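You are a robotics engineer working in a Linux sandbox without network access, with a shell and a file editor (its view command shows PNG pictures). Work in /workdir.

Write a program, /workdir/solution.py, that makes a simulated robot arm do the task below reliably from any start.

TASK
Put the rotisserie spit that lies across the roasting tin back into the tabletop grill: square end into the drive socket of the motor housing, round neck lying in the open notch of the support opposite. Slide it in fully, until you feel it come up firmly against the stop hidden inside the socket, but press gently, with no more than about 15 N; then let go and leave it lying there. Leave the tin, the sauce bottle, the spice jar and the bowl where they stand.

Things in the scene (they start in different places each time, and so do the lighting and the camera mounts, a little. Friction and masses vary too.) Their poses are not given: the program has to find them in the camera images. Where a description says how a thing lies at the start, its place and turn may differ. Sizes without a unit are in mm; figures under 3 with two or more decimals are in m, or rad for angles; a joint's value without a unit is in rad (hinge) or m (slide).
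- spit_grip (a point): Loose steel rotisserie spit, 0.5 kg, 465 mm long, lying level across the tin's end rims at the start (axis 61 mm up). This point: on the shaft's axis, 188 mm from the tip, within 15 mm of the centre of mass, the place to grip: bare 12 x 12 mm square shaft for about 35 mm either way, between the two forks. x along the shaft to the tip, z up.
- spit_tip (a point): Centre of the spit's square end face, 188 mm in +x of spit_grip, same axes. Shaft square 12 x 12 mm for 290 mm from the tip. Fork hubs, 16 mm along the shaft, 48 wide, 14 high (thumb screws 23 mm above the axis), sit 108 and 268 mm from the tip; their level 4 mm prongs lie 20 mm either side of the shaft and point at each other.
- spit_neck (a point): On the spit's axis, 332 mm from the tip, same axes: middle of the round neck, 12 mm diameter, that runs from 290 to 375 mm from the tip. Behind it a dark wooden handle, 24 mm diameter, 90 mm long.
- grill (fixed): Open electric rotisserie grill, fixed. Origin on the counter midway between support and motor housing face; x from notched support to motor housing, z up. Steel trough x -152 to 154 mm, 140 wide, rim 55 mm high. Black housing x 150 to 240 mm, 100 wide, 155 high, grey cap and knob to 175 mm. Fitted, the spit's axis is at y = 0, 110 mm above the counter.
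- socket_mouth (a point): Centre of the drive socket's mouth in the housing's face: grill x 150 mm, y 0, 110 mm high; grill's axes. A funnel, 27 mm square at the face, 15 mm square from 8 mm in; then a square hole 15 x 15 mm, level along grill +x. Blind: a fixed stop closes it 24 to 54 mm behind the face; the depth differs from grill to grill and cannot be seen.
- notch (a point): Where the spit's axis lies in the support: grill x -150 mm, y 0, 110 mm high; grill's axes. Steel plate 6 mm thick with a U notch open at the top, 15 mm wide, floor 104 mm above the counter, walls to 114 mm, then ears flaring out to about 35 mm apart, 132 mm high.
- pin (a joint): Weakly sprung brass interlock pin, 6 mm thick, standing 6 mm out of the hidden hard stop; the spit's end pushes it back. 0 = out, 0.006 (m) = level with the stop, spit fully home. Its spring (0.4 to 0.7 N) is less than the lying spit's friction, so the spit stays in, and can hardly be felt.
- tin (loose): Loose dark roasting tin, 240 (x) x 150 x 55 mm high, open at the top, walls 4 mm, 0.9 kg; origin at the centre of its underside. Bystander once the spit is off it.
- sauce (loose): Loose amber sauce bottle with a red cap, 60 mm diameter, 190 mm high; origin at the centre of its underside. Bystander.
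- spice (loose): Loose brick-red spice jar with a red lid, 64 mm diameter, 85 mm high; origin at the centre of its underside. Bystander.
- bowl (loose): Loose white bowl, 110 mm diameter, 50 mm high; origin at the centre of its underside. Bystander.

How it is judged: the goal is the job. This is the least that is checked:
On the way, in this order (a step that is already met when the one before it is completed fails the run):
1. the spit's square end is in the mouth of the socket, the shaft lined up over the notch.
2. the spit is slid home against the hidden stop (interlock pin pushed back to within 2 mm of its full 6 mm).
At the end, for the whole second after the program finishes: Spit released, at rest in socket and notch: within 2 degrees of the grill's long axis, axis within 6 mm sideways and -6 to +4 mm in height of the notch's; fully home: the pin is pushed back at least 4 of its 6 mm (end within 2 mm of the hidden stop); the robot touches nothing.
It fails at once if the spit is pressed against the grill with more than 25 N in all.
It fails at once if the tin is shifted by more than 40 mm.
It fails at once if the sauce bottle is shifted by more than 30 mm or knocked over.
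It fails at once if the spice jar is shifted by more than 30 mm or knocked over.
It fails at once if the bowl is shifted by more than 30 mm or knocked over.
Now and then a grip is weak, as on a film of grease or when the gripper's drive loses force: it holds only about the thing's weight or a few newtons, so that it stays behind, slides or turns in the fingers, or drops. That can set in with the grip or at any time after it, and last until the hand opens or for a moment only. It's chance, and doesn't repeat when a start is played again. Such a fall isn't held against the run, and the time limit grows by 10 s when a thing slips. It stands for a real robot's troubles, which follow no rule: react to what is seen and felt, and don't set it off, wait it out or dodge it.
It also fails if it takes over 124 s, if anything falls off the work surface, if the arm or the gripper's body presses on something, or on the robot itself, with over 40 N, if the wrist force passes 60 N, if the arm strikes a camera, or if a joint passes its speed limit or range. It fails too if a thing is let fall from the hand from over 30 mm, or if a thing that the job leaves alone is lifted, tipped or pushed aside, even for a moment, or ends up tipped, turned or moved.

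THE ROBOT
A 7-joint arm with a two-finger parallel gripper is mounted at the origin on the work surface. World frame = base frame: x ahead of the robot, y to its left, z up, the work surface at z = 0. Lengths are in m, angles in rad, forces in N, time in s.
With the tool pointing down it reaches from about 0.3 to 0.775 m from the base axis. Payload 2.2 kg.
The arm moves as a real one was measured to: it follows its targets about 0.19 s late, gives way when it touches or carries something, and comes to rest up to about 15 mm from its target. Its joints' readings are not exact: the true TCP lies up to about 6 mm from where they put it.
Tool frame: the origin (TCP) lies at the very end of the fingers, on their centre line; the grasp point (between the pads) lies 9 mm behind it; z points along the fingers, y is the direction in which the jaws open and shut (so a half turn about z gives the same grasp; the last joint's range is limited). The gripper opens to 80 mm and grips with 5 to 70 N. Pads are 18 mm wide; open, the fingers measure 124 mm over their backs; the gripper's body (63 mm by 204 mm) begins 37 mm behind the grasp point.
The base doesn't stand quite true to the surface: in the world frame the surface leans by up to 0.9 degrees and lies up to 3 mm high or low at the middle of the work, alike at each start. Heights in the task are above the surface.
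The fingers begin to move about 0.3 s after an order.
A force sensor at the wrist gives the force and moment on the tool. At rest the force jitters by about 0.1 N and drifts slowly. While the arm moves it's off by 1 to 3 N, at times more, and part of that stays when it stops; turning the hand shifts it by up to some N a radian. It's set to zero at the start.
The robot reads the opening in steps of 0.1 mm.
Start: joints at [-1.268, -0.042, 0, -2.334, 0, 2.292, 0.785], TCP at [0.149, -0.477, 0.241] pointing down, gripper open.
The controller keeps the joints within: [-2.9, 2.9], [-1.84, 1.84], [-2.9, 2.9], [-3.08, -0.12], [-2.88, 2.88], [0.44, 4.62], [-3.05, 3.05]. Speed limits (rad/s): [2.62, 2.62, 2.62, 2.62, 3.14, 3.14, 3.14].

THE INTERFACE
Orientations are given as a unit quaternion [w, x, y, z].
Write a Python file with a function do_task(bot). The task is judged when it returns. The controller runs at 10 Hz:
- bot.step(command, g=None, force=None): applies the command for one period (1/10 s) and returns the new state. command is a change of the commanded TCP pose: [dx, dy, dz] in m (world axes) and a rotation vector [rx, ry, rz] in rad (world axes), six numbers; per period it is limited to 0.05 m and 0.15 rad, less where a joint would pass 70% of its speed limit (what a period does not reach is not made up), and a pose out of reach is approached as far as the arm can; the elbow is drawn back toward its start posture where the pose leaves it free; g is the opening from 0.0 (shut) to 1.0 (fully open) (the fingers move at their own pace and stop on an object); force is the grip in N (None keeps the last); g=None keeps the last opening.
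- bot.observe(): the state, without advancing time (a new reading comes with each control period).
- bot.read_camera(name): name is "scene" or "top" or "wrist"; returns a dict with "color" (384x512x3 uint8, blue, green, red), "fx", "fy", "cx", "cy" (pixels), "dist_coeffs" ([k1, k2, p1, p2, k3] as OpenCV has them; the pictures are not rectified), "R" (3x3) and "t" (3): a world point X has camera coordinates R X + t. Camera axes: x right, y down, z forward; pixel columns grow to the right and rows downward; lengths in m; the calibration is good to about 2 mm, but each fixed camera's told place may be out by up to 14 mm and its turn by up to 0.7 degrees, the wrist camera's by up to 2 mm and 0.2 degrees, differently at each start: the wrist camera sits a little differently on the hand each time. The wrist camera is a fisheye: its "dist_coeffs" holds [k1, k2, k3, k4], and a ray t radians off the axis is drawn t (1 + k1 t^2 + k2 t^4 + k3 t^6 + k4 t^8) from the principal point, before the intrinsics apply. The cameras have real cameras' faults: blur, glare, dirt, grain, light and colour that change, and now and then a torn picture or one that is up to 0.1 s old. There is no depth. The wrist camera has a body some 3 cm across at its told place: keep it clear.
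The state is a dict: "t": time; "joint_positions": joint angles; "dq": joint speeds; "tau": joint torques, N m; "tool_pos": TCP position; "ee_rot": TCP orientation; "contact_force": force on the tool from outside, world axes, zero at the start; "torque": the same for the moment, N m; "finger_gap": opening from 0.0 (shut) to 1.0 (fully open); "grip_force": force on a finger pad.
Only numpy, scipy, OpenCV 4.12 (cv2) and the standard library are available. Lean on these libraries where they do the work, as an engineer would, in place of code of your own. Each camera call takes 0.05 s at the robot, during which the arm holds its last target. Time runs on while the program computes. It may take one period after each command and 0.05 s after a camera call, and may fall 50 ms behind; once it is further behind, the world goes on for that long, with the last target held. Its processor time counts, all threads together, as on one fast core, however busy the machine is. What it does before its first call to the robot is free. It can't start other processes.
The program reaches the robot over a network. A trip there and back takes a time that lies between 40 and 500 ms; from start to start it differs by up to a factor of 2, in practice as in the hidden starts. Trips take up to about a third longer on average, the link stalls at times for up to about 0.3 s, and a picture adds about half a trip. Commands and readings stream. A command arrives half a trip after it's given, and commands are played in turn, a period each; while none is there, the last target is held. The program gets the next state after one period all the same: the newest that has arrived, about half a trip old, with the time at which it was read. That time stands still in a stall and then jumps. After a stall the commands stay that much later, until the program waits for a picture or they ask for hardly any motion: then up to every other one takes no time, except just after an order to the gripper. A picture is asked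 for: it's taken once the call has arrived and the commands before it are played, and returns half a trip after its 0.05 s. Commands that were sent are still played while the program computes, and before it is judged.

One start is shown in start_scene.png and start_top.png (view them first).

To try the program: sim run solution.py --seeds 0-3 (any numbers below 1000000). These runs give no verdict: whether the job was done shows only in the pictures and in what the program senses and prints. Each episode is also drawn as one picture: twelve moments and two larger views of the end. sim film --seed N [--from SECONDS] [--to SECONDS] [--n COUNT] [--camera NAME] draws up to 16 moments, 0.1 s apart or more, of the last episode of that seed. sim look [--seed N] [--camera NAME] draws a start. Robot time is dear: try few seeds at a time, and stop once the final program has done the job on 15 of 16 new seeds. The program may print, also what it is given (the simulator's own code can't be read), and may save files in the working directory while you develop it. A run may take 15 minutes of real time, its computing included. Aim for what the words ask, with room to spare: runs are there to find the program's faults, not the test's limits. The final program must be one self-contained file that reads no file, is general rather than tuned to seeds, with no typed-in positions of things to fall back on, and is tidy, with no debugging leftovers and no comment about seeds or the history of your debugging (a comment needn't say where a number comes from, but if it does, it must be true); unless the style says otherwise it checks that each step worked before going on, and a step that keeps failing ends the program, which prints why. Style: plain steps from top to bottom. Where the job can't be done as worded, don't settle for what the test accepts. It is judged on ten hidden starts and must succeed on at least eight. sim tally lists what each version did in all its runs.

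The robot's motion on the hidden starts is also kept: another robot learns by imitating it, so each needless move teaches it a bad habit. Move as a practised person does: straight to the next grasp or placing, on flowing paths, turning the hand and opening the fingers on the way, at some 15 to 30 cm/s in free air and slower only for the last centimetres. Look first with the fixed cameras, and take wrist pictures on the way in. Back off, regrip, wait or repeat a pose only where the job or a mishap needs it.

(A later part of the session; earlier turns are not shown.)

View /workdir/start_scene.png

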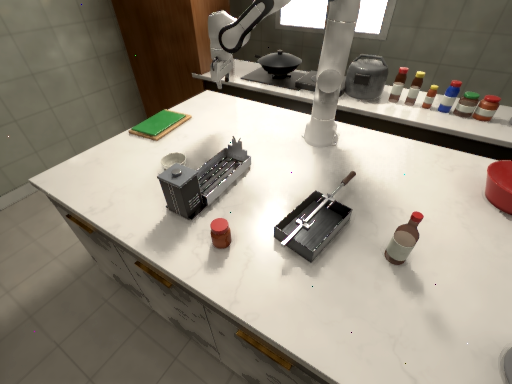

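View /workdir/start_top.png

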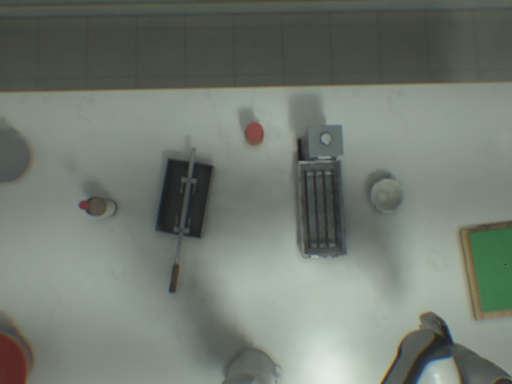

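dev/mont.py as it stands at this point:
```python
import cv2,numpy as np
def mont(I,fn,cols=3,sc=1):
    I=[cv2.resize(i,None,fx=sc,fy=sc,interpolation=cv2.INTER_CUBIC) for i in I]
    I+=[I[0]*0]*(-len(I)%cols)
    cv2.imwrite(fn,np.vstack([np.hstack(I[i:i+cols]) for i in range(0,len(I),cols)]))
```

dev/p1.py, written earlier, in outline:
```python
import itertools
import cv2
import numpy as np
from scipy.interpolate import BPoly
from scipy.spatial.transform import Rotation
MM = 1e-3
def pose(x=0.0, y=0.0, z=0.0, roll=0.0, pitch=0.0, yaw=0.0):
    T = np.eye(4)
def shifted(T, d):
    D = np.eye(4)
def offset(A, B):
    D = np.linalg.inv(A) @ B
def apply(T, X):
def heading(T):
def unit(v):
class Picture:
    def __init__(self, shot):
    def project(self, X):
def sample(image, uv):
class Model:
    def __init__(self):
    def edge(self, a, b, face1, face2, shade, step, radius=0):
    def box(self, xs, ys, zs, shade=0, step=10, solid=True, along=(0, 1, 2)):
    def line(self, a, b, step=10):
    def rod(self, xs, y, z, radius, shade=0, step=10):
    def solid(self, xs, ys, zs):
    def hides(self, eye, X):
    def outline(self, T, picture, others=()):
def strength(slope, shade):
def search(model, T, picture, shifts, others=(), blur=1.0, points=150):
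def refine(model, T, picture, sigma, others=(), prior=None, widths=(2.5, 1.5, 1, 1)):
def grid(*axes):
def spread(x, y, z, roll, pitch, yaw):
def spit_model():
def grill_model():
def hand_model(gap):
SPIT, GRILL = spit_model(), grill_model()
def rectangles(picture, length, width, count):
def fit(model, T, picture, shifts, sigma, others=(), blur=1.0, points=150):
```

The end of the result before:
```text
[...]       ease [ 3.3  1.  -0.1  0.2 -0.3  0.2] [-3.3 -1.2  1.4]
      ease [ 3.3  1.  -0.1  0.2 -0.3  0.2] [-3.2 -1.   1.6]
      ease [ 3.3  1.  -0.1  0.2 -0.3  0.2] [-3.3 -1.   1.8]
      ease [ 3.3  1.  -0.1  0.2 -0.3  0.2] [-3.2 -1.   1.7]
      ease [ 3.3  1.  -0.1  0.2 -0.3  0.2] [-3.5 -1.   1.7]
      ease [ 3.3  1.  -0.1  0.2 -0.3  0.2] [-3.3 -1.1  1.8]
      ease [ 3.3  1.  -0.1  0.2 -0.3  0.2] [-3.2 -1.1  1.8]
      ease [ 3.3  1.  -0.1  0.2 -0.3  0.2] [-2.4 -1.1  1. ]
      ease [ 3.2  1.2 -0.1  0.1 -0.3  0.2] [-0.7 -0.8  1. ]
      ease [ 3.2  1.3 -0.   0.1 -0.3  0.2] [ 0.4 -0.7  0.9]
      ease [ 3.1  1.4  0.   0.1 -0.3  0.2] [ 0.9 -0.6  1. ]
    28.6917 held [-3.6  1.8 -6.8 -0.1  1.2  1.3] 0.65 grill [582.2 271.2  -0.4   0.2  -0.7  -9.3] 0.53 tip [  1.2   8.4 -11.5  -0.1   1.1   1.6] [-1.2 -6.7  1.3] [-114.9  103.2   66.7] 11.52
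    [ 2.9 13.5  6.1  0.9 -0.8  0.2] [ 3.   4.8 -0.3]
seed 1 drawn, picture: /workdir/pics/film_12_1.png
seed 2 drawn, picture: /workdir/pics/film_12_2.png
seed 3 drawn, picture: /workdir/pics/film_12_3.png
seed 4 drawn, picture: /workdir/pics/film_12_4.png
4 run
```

```bash
cd /workdir; python3 -c "
import sys;sys.path.insert(0,'dev')
from mont import *
import pickle,glob
I=[]
for f in sorted(glob.glob('data/r_*')):
    d=pickle.load(open(f,'rb')); P=[(255*(p['color']/255)**.7).astype('uint8') for p in d['pics'] if p['name']=='wrist']; I+=[P[i] for i in (1,2,3,5)]
mont(I,'m.png',4)"
```

View /workdir/m.png

View /workdir/pics/film_12_4.png

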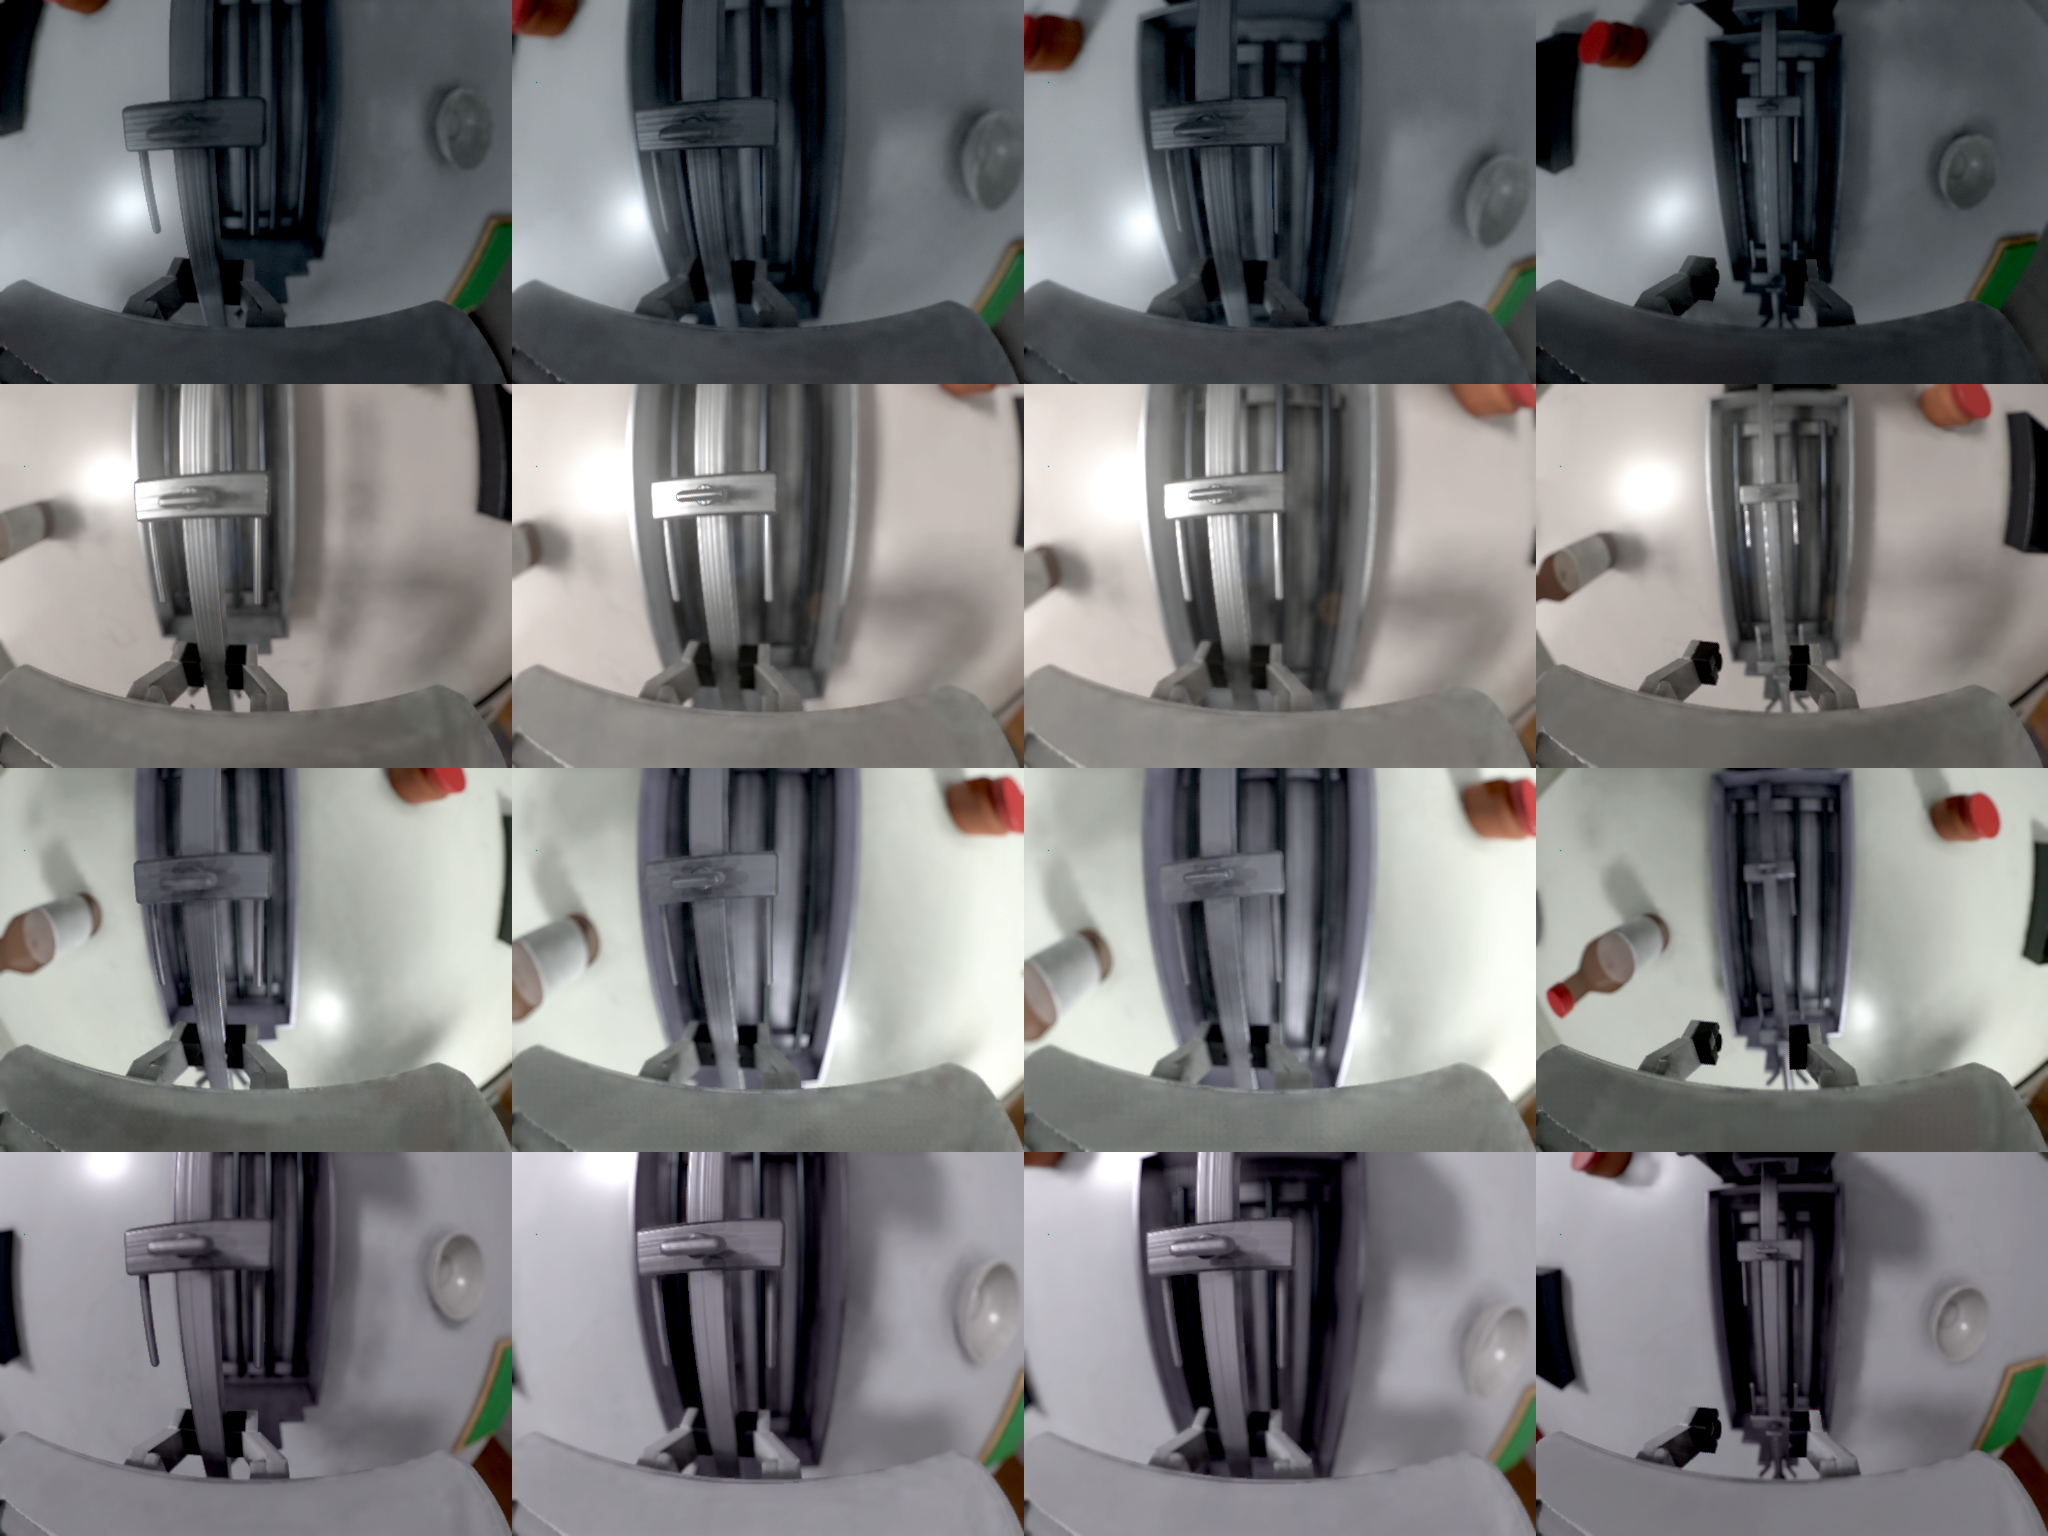

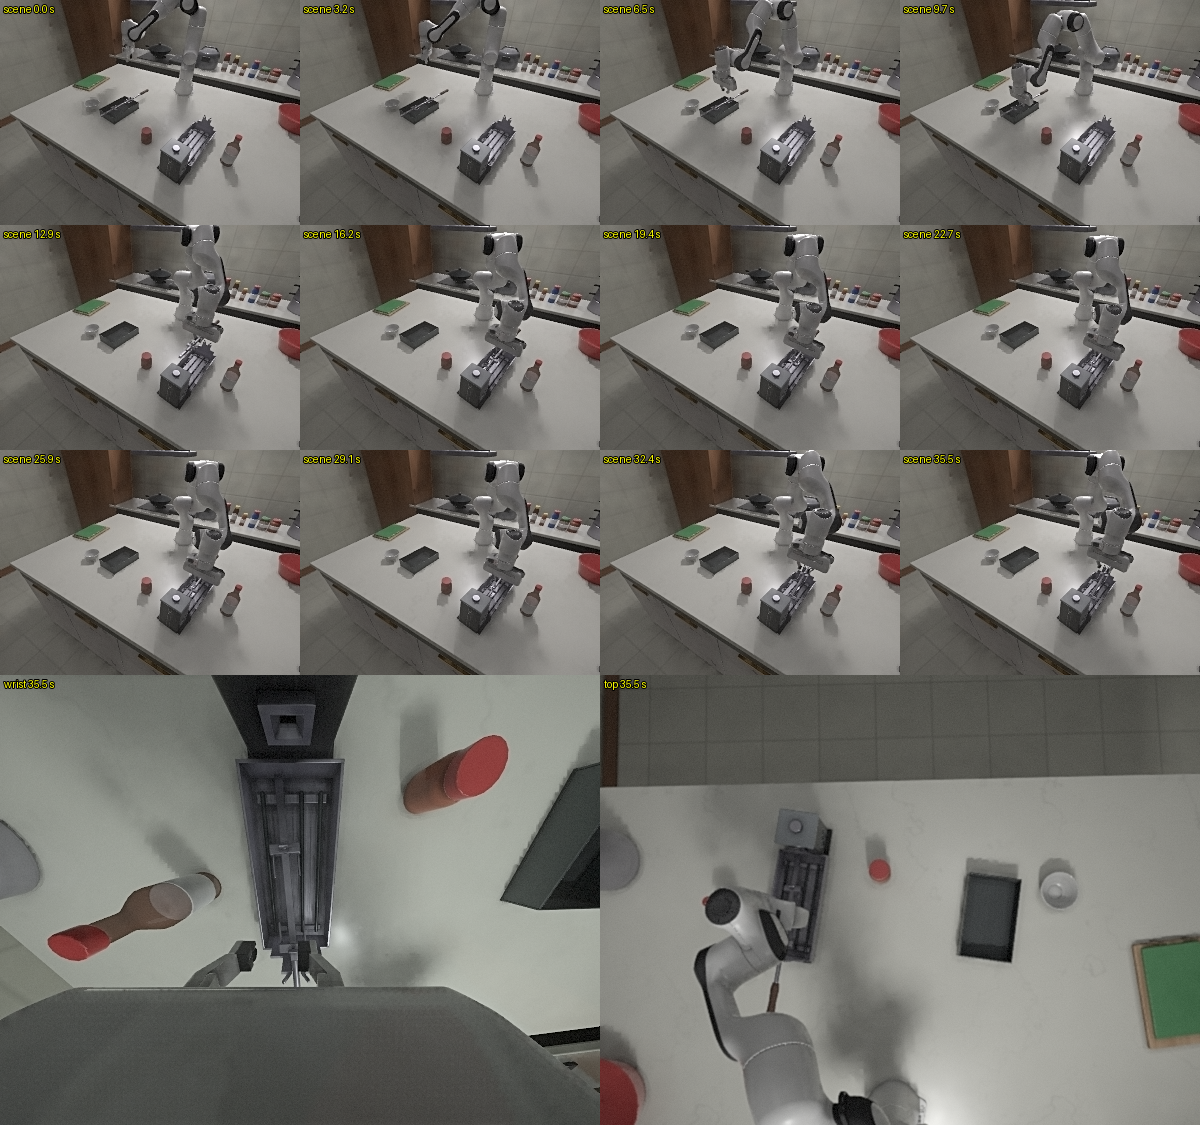

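```bash
cd /workdir; cat > dev/dbg.py <<'E'
import cv2,numpy as np,pickle,glob
from scipy.spatial.transform import Rotation
from mont import mont
np.set_printoptions(precision=1,suppress=True,linewidth=200)
def S(T): return np.round(np.r_[T[:3,3]*1e3,Rotation.from_matrix(T[:3,:3]).as_euler('xyz',degrees=True)],1)
def U(v):
    T=np.eye(4);T[:3,3]=np.array(v[:3])/1e3;T[:3,:3]=Rotation.from_euler('xyz',v[3:],degrees=True).as_matrix();return T
def toolof(c):
    T=np.eye(4);T[:3,:3]=Rotation.from_quat(c['s']['ee_rot'],scalar_first=True).as_matrix();T[:3,3]=c['s']['tool_pos'];return T
def draw(pic,items,sc=3,gam=.6,crop=(90,380,0,340)):
    im=(255*(pic.shot['color']/255.)**gam).astype(np.uint8)
    im=cv2.resize(im,None,fx=sc,fy=sc,interpolation=cv2.INTER_CUBIC)
    for k,(m,T,*o) in enumerate(items):
        X=m.outline(T,pic,*o)[0]
        for u in pic.project(X@T[:3,:3].T+T[:3,3]):
            cv2.circle(im,tuple(int(v) for v in (u+.5)*sc),1,[(0,255,0),(0,0,255),(255,255,0)][k],-1)
    return im[crop[2]*sc:crop[3]*sc,crop[0]*sc:crop[1]*sc]
E
cat > dev/t4.py <<'E'
import sys;sys.path.insert(0,'dev')
from p1 import *
from dbg import *
GR=pose(roll=np.pi)@pose(z=.009)
I=[]
for f,g,h in (('data/r_1799216064501506849.pkl',[[582.6,273,-3.7,-.1,-.5,-8.8],[582.3,271.5,-.7,.1,-.6,-9.2]],[-1.6,0,-.4,0,-.2,0]),('data/r_1799216064499942029.pkl',[[527.7,227.7,-8,-.5,-.3,-8.9],[527.4,225.8,-4.9,-.4,-.4,-8.9]],[-2.5,0,-1.4,0,0,0])):
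    P=[p for p in pickle.load(open(f,'rb'))['pics'] if p['name']=='wrist']
    for c,G in zip(P[1:3],g):
        p=Picture(c);T=toolof(c);s=T@np.linalg.inv(GR)@U(h);hand=[(hand_model(c['s']['finger_gap']),T)]
        I.append(draw(p,[(GRILL,U(G),hand+[(SPIT,s)]),(SPIT,s,hand)]))
mont(I,'m.png',2)
E
python3 dev/t4.py
```

View /workdir/m.png

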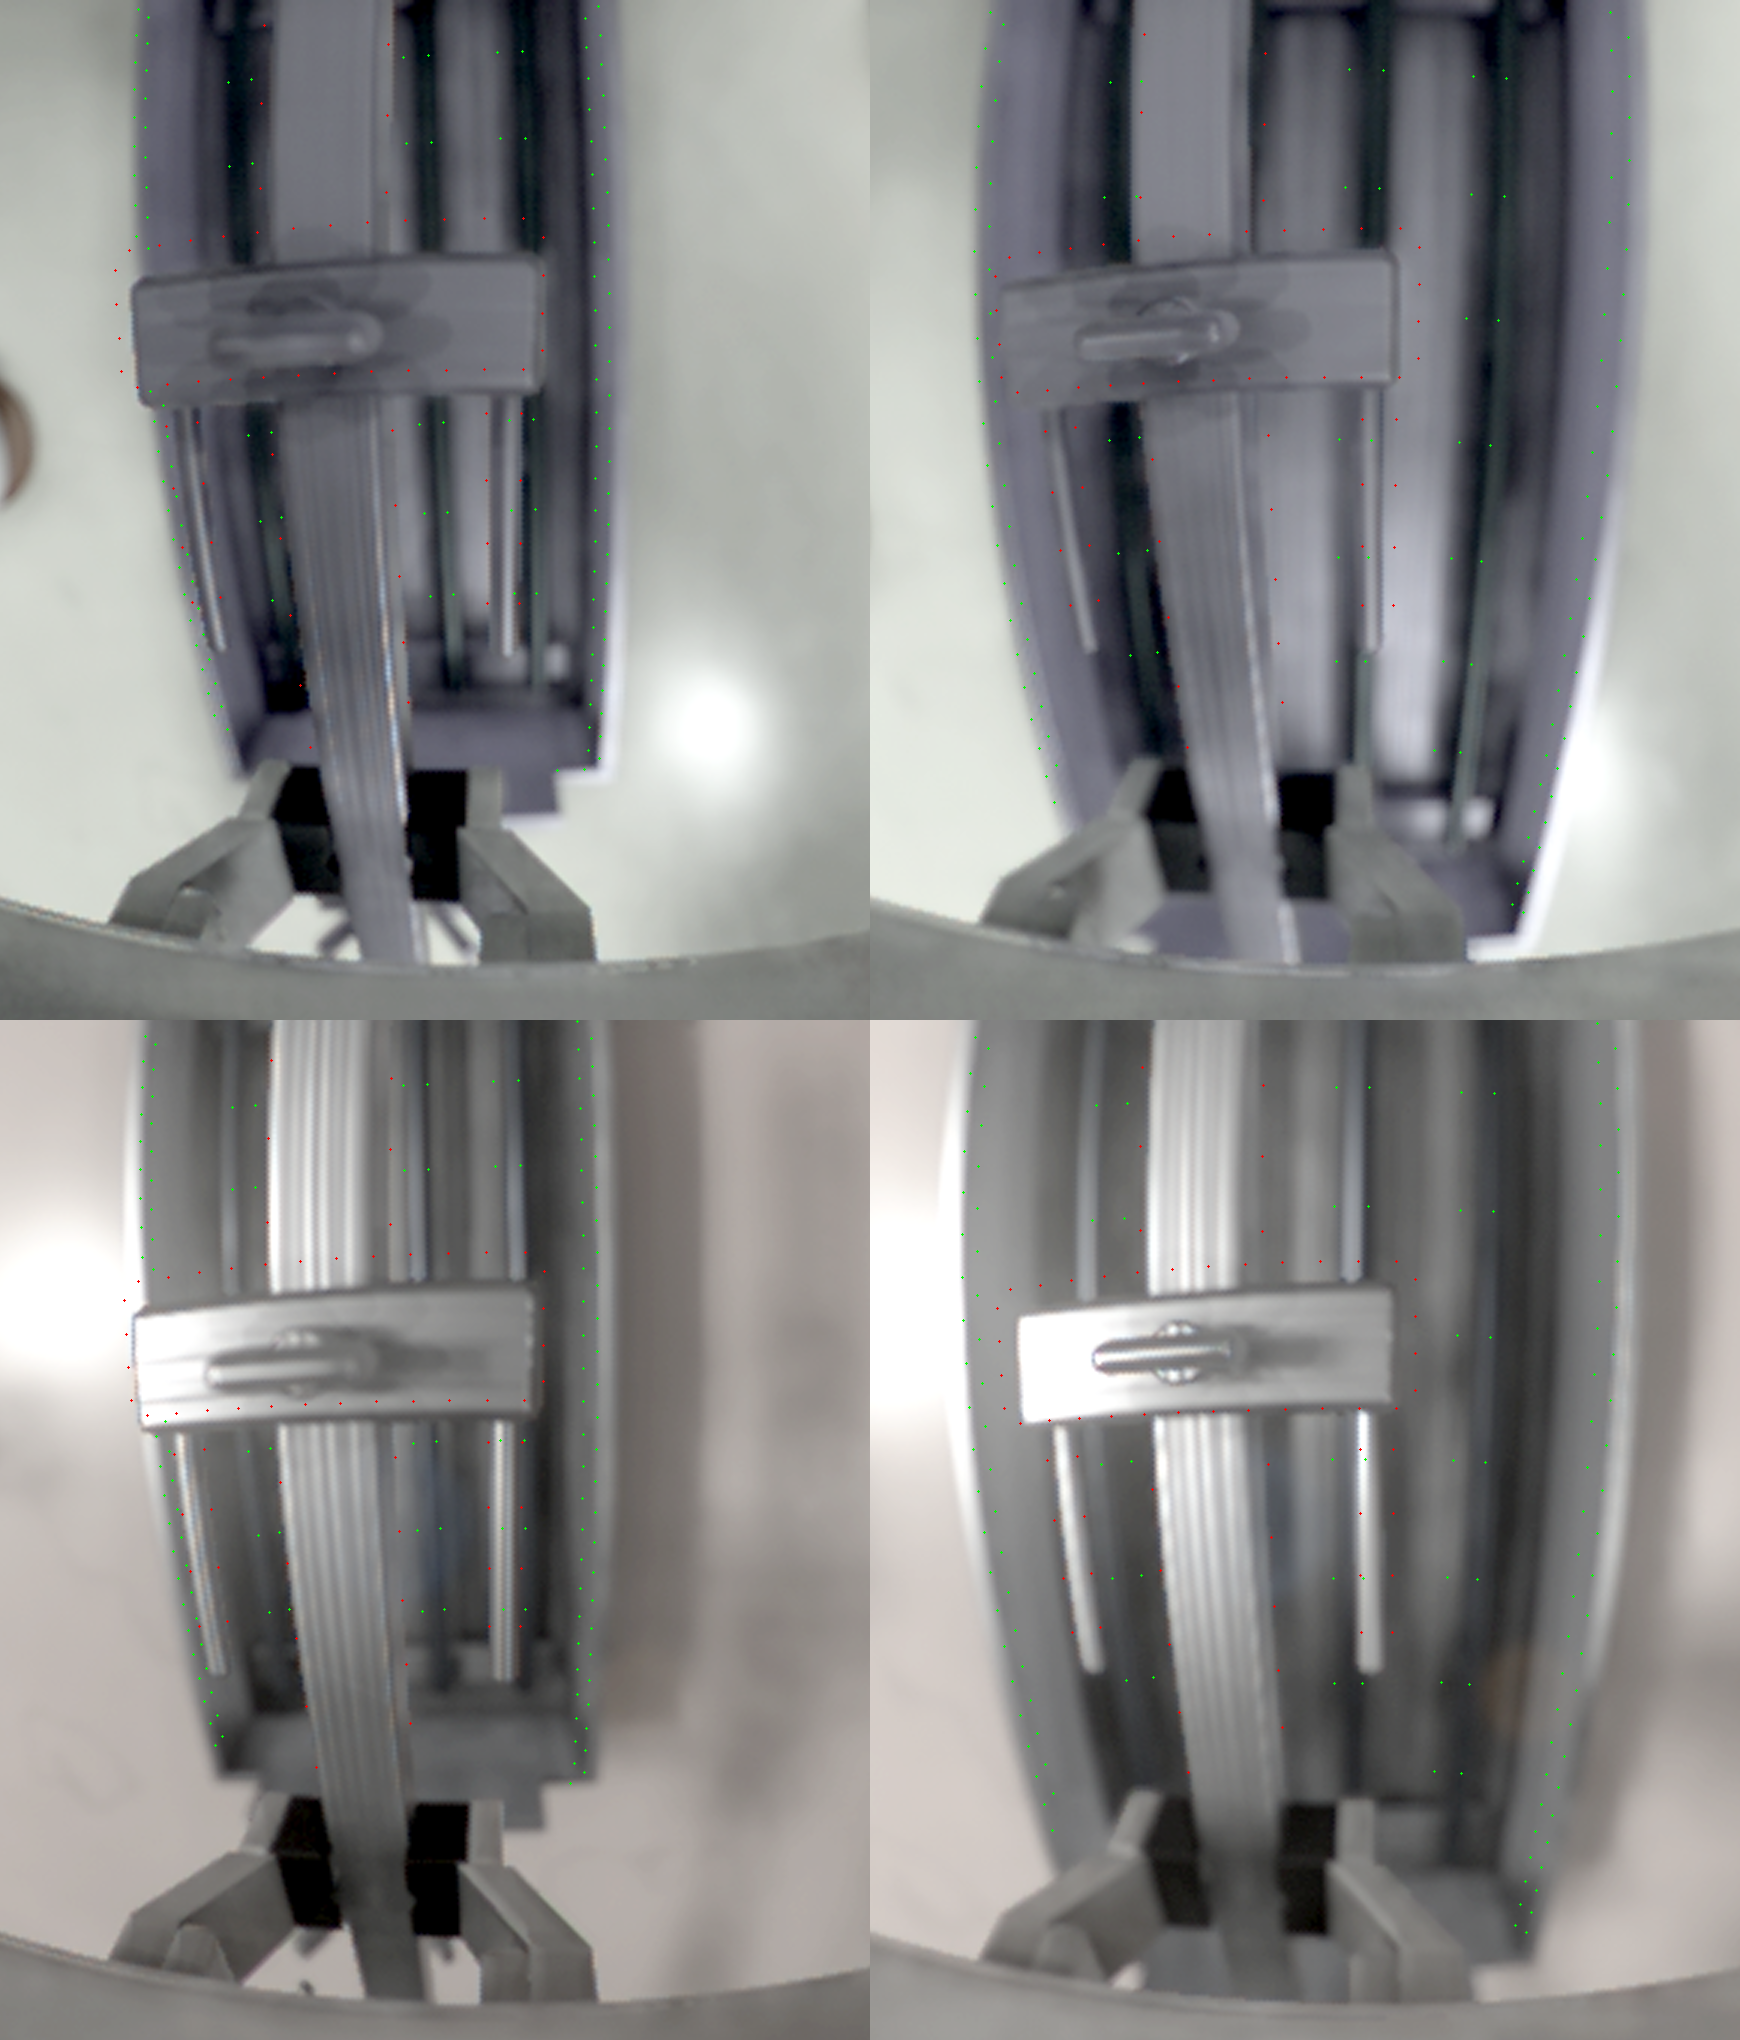

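```bash
cd /workdir; cat > dev/t5.py <<'E'
import sys;sys.path.insert(0,'dev')
from p1 import *
from dbg import *
# cross-section of brightness in the plane z=55, against y
rows=[]
for f,g in (('data/r_1799216064496701209.pkl',[510.6,-237.8,0,.4,0,10.5]),('data/r_1799216064499942029.pkl',[527.7,225,2,.4,0,-9]),('data/r_1799216064502323561.pkl',[526.2,-244,-2.5,.4,.4,2.3]),('data/r_1799216064501506849.pkl',[582.5,269.5,3,.6,0,-9])):
    P=[p for p in pickle.load(open(f,'rb'))['pics'] if p['name']=='wrist']
    row=[]
    for c in (P[1],P[4],P[5]):
        p=Picture(c);T=U(g)
        A,B=np.meshgrid(np.arange(90,-90,-.3),np.arange(170,-170,-.8))
        im=sample((255*(c['color']/255.)**.6).astype(np.uint8),p.project(apply(T,np.dstack([B,A,A*0+55])*1e-3)))
        for y in (-70,-66,66,70): im[::8,int((90-y)/.3)]=(0,255,0)
        for x in (-152,-148,150,154): im[int((170-x)/.8),::8]=(0,255,0)
        row.append(im)
    rows.append(np.hstack(row))
cv2.imwrite('m.png',np.vstack(rows))
E
python3 dev/t5.py
```

View /workdir/m.png

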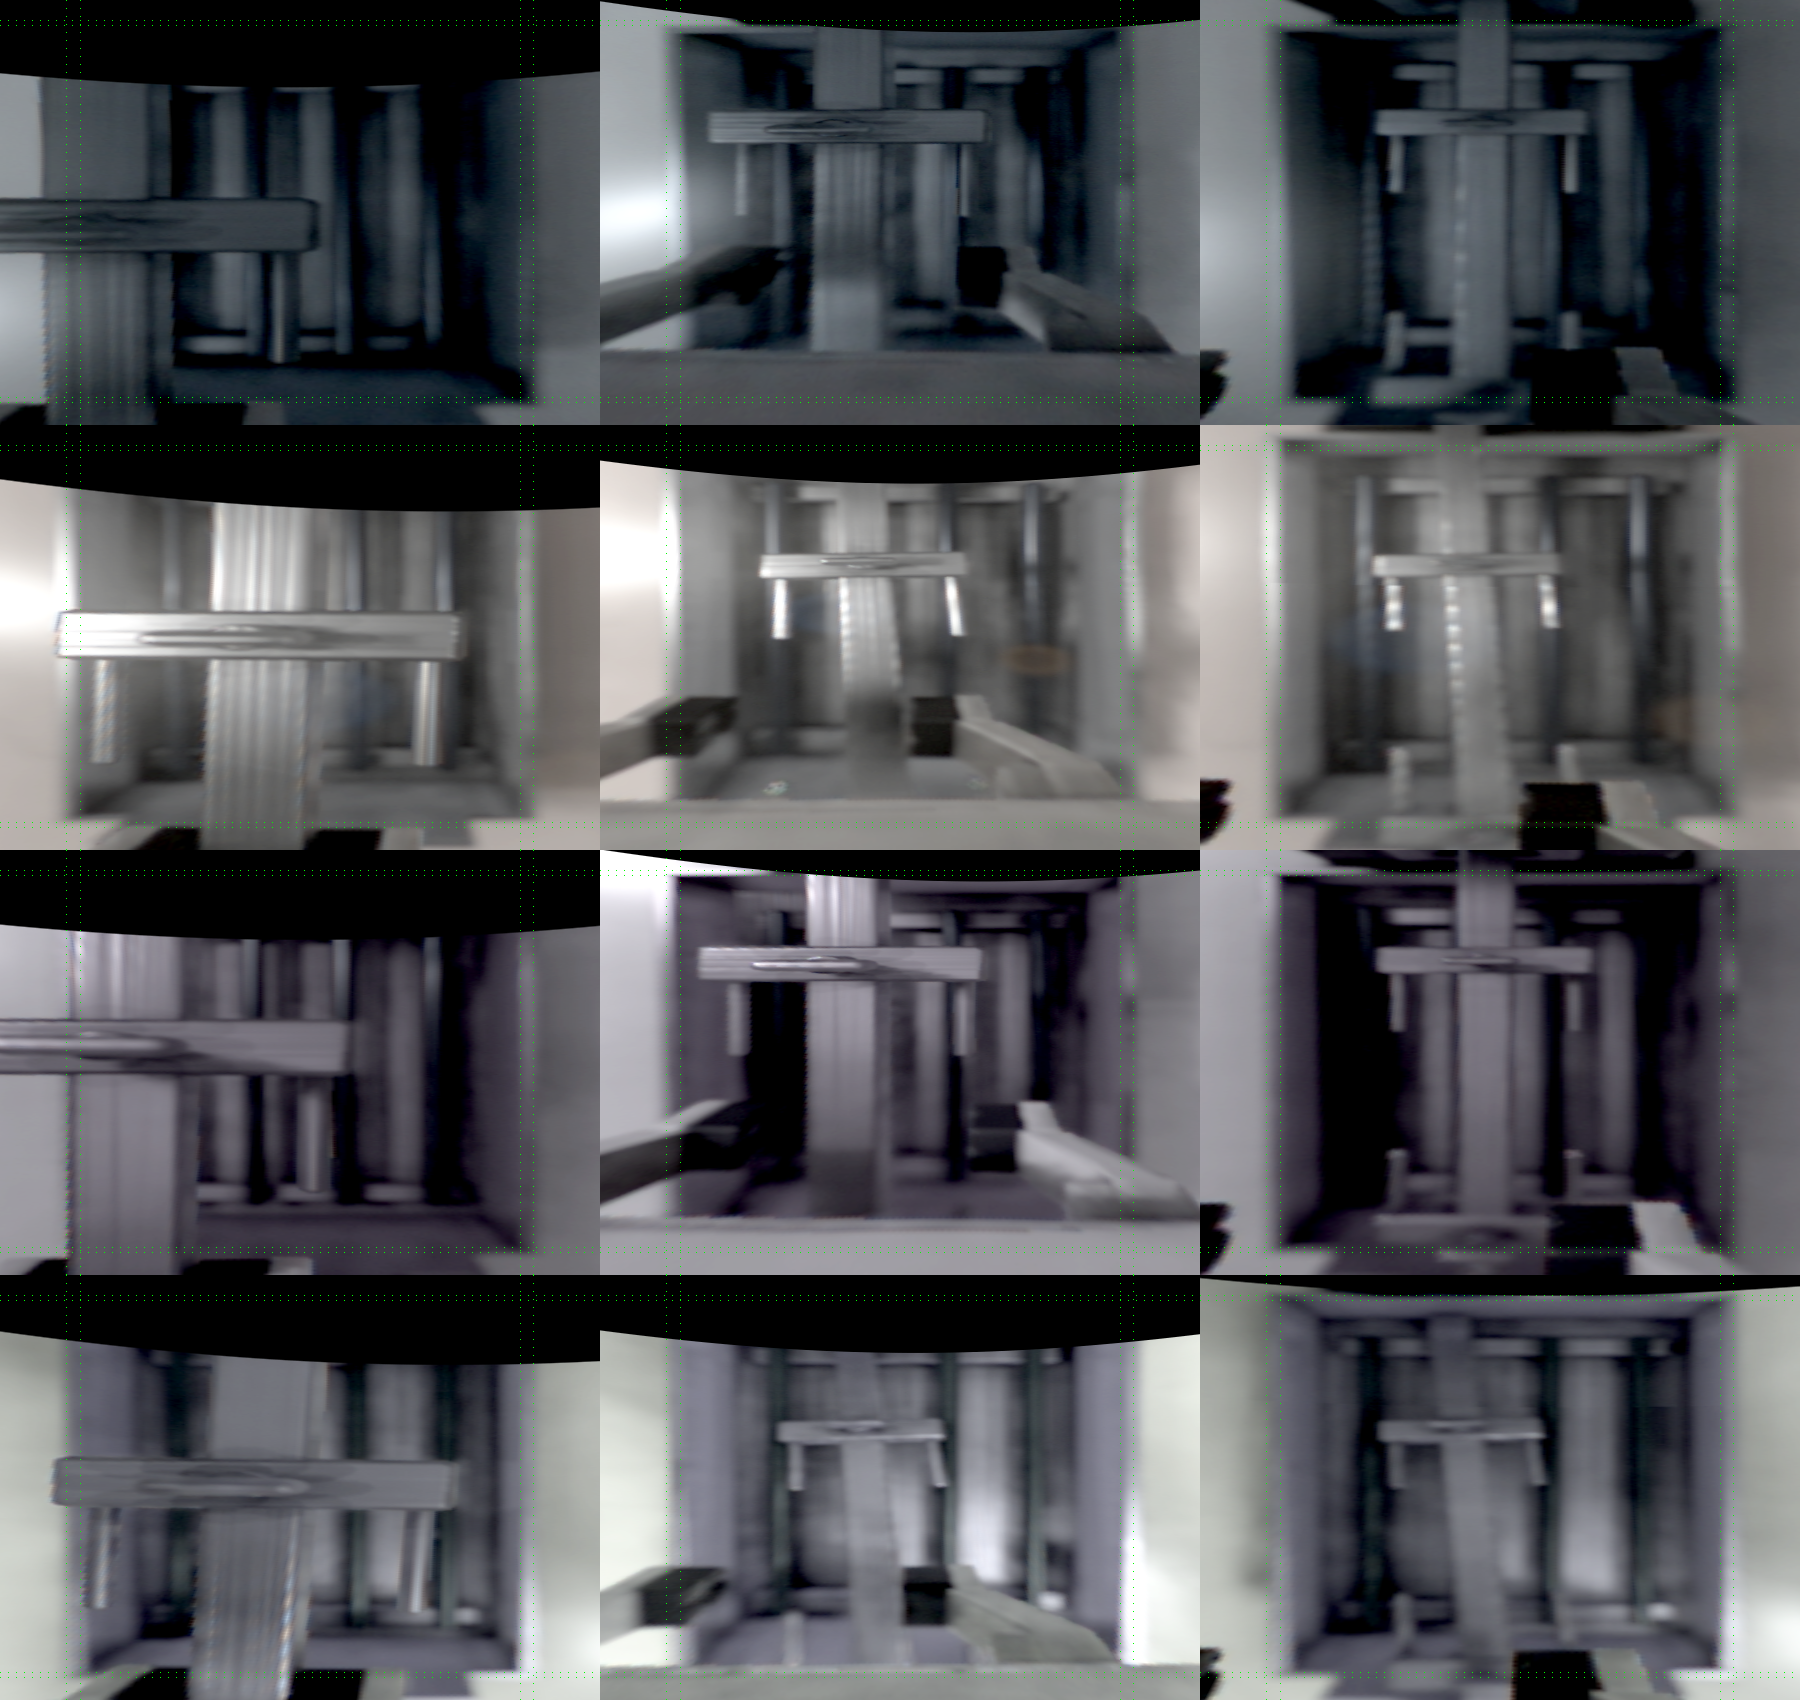

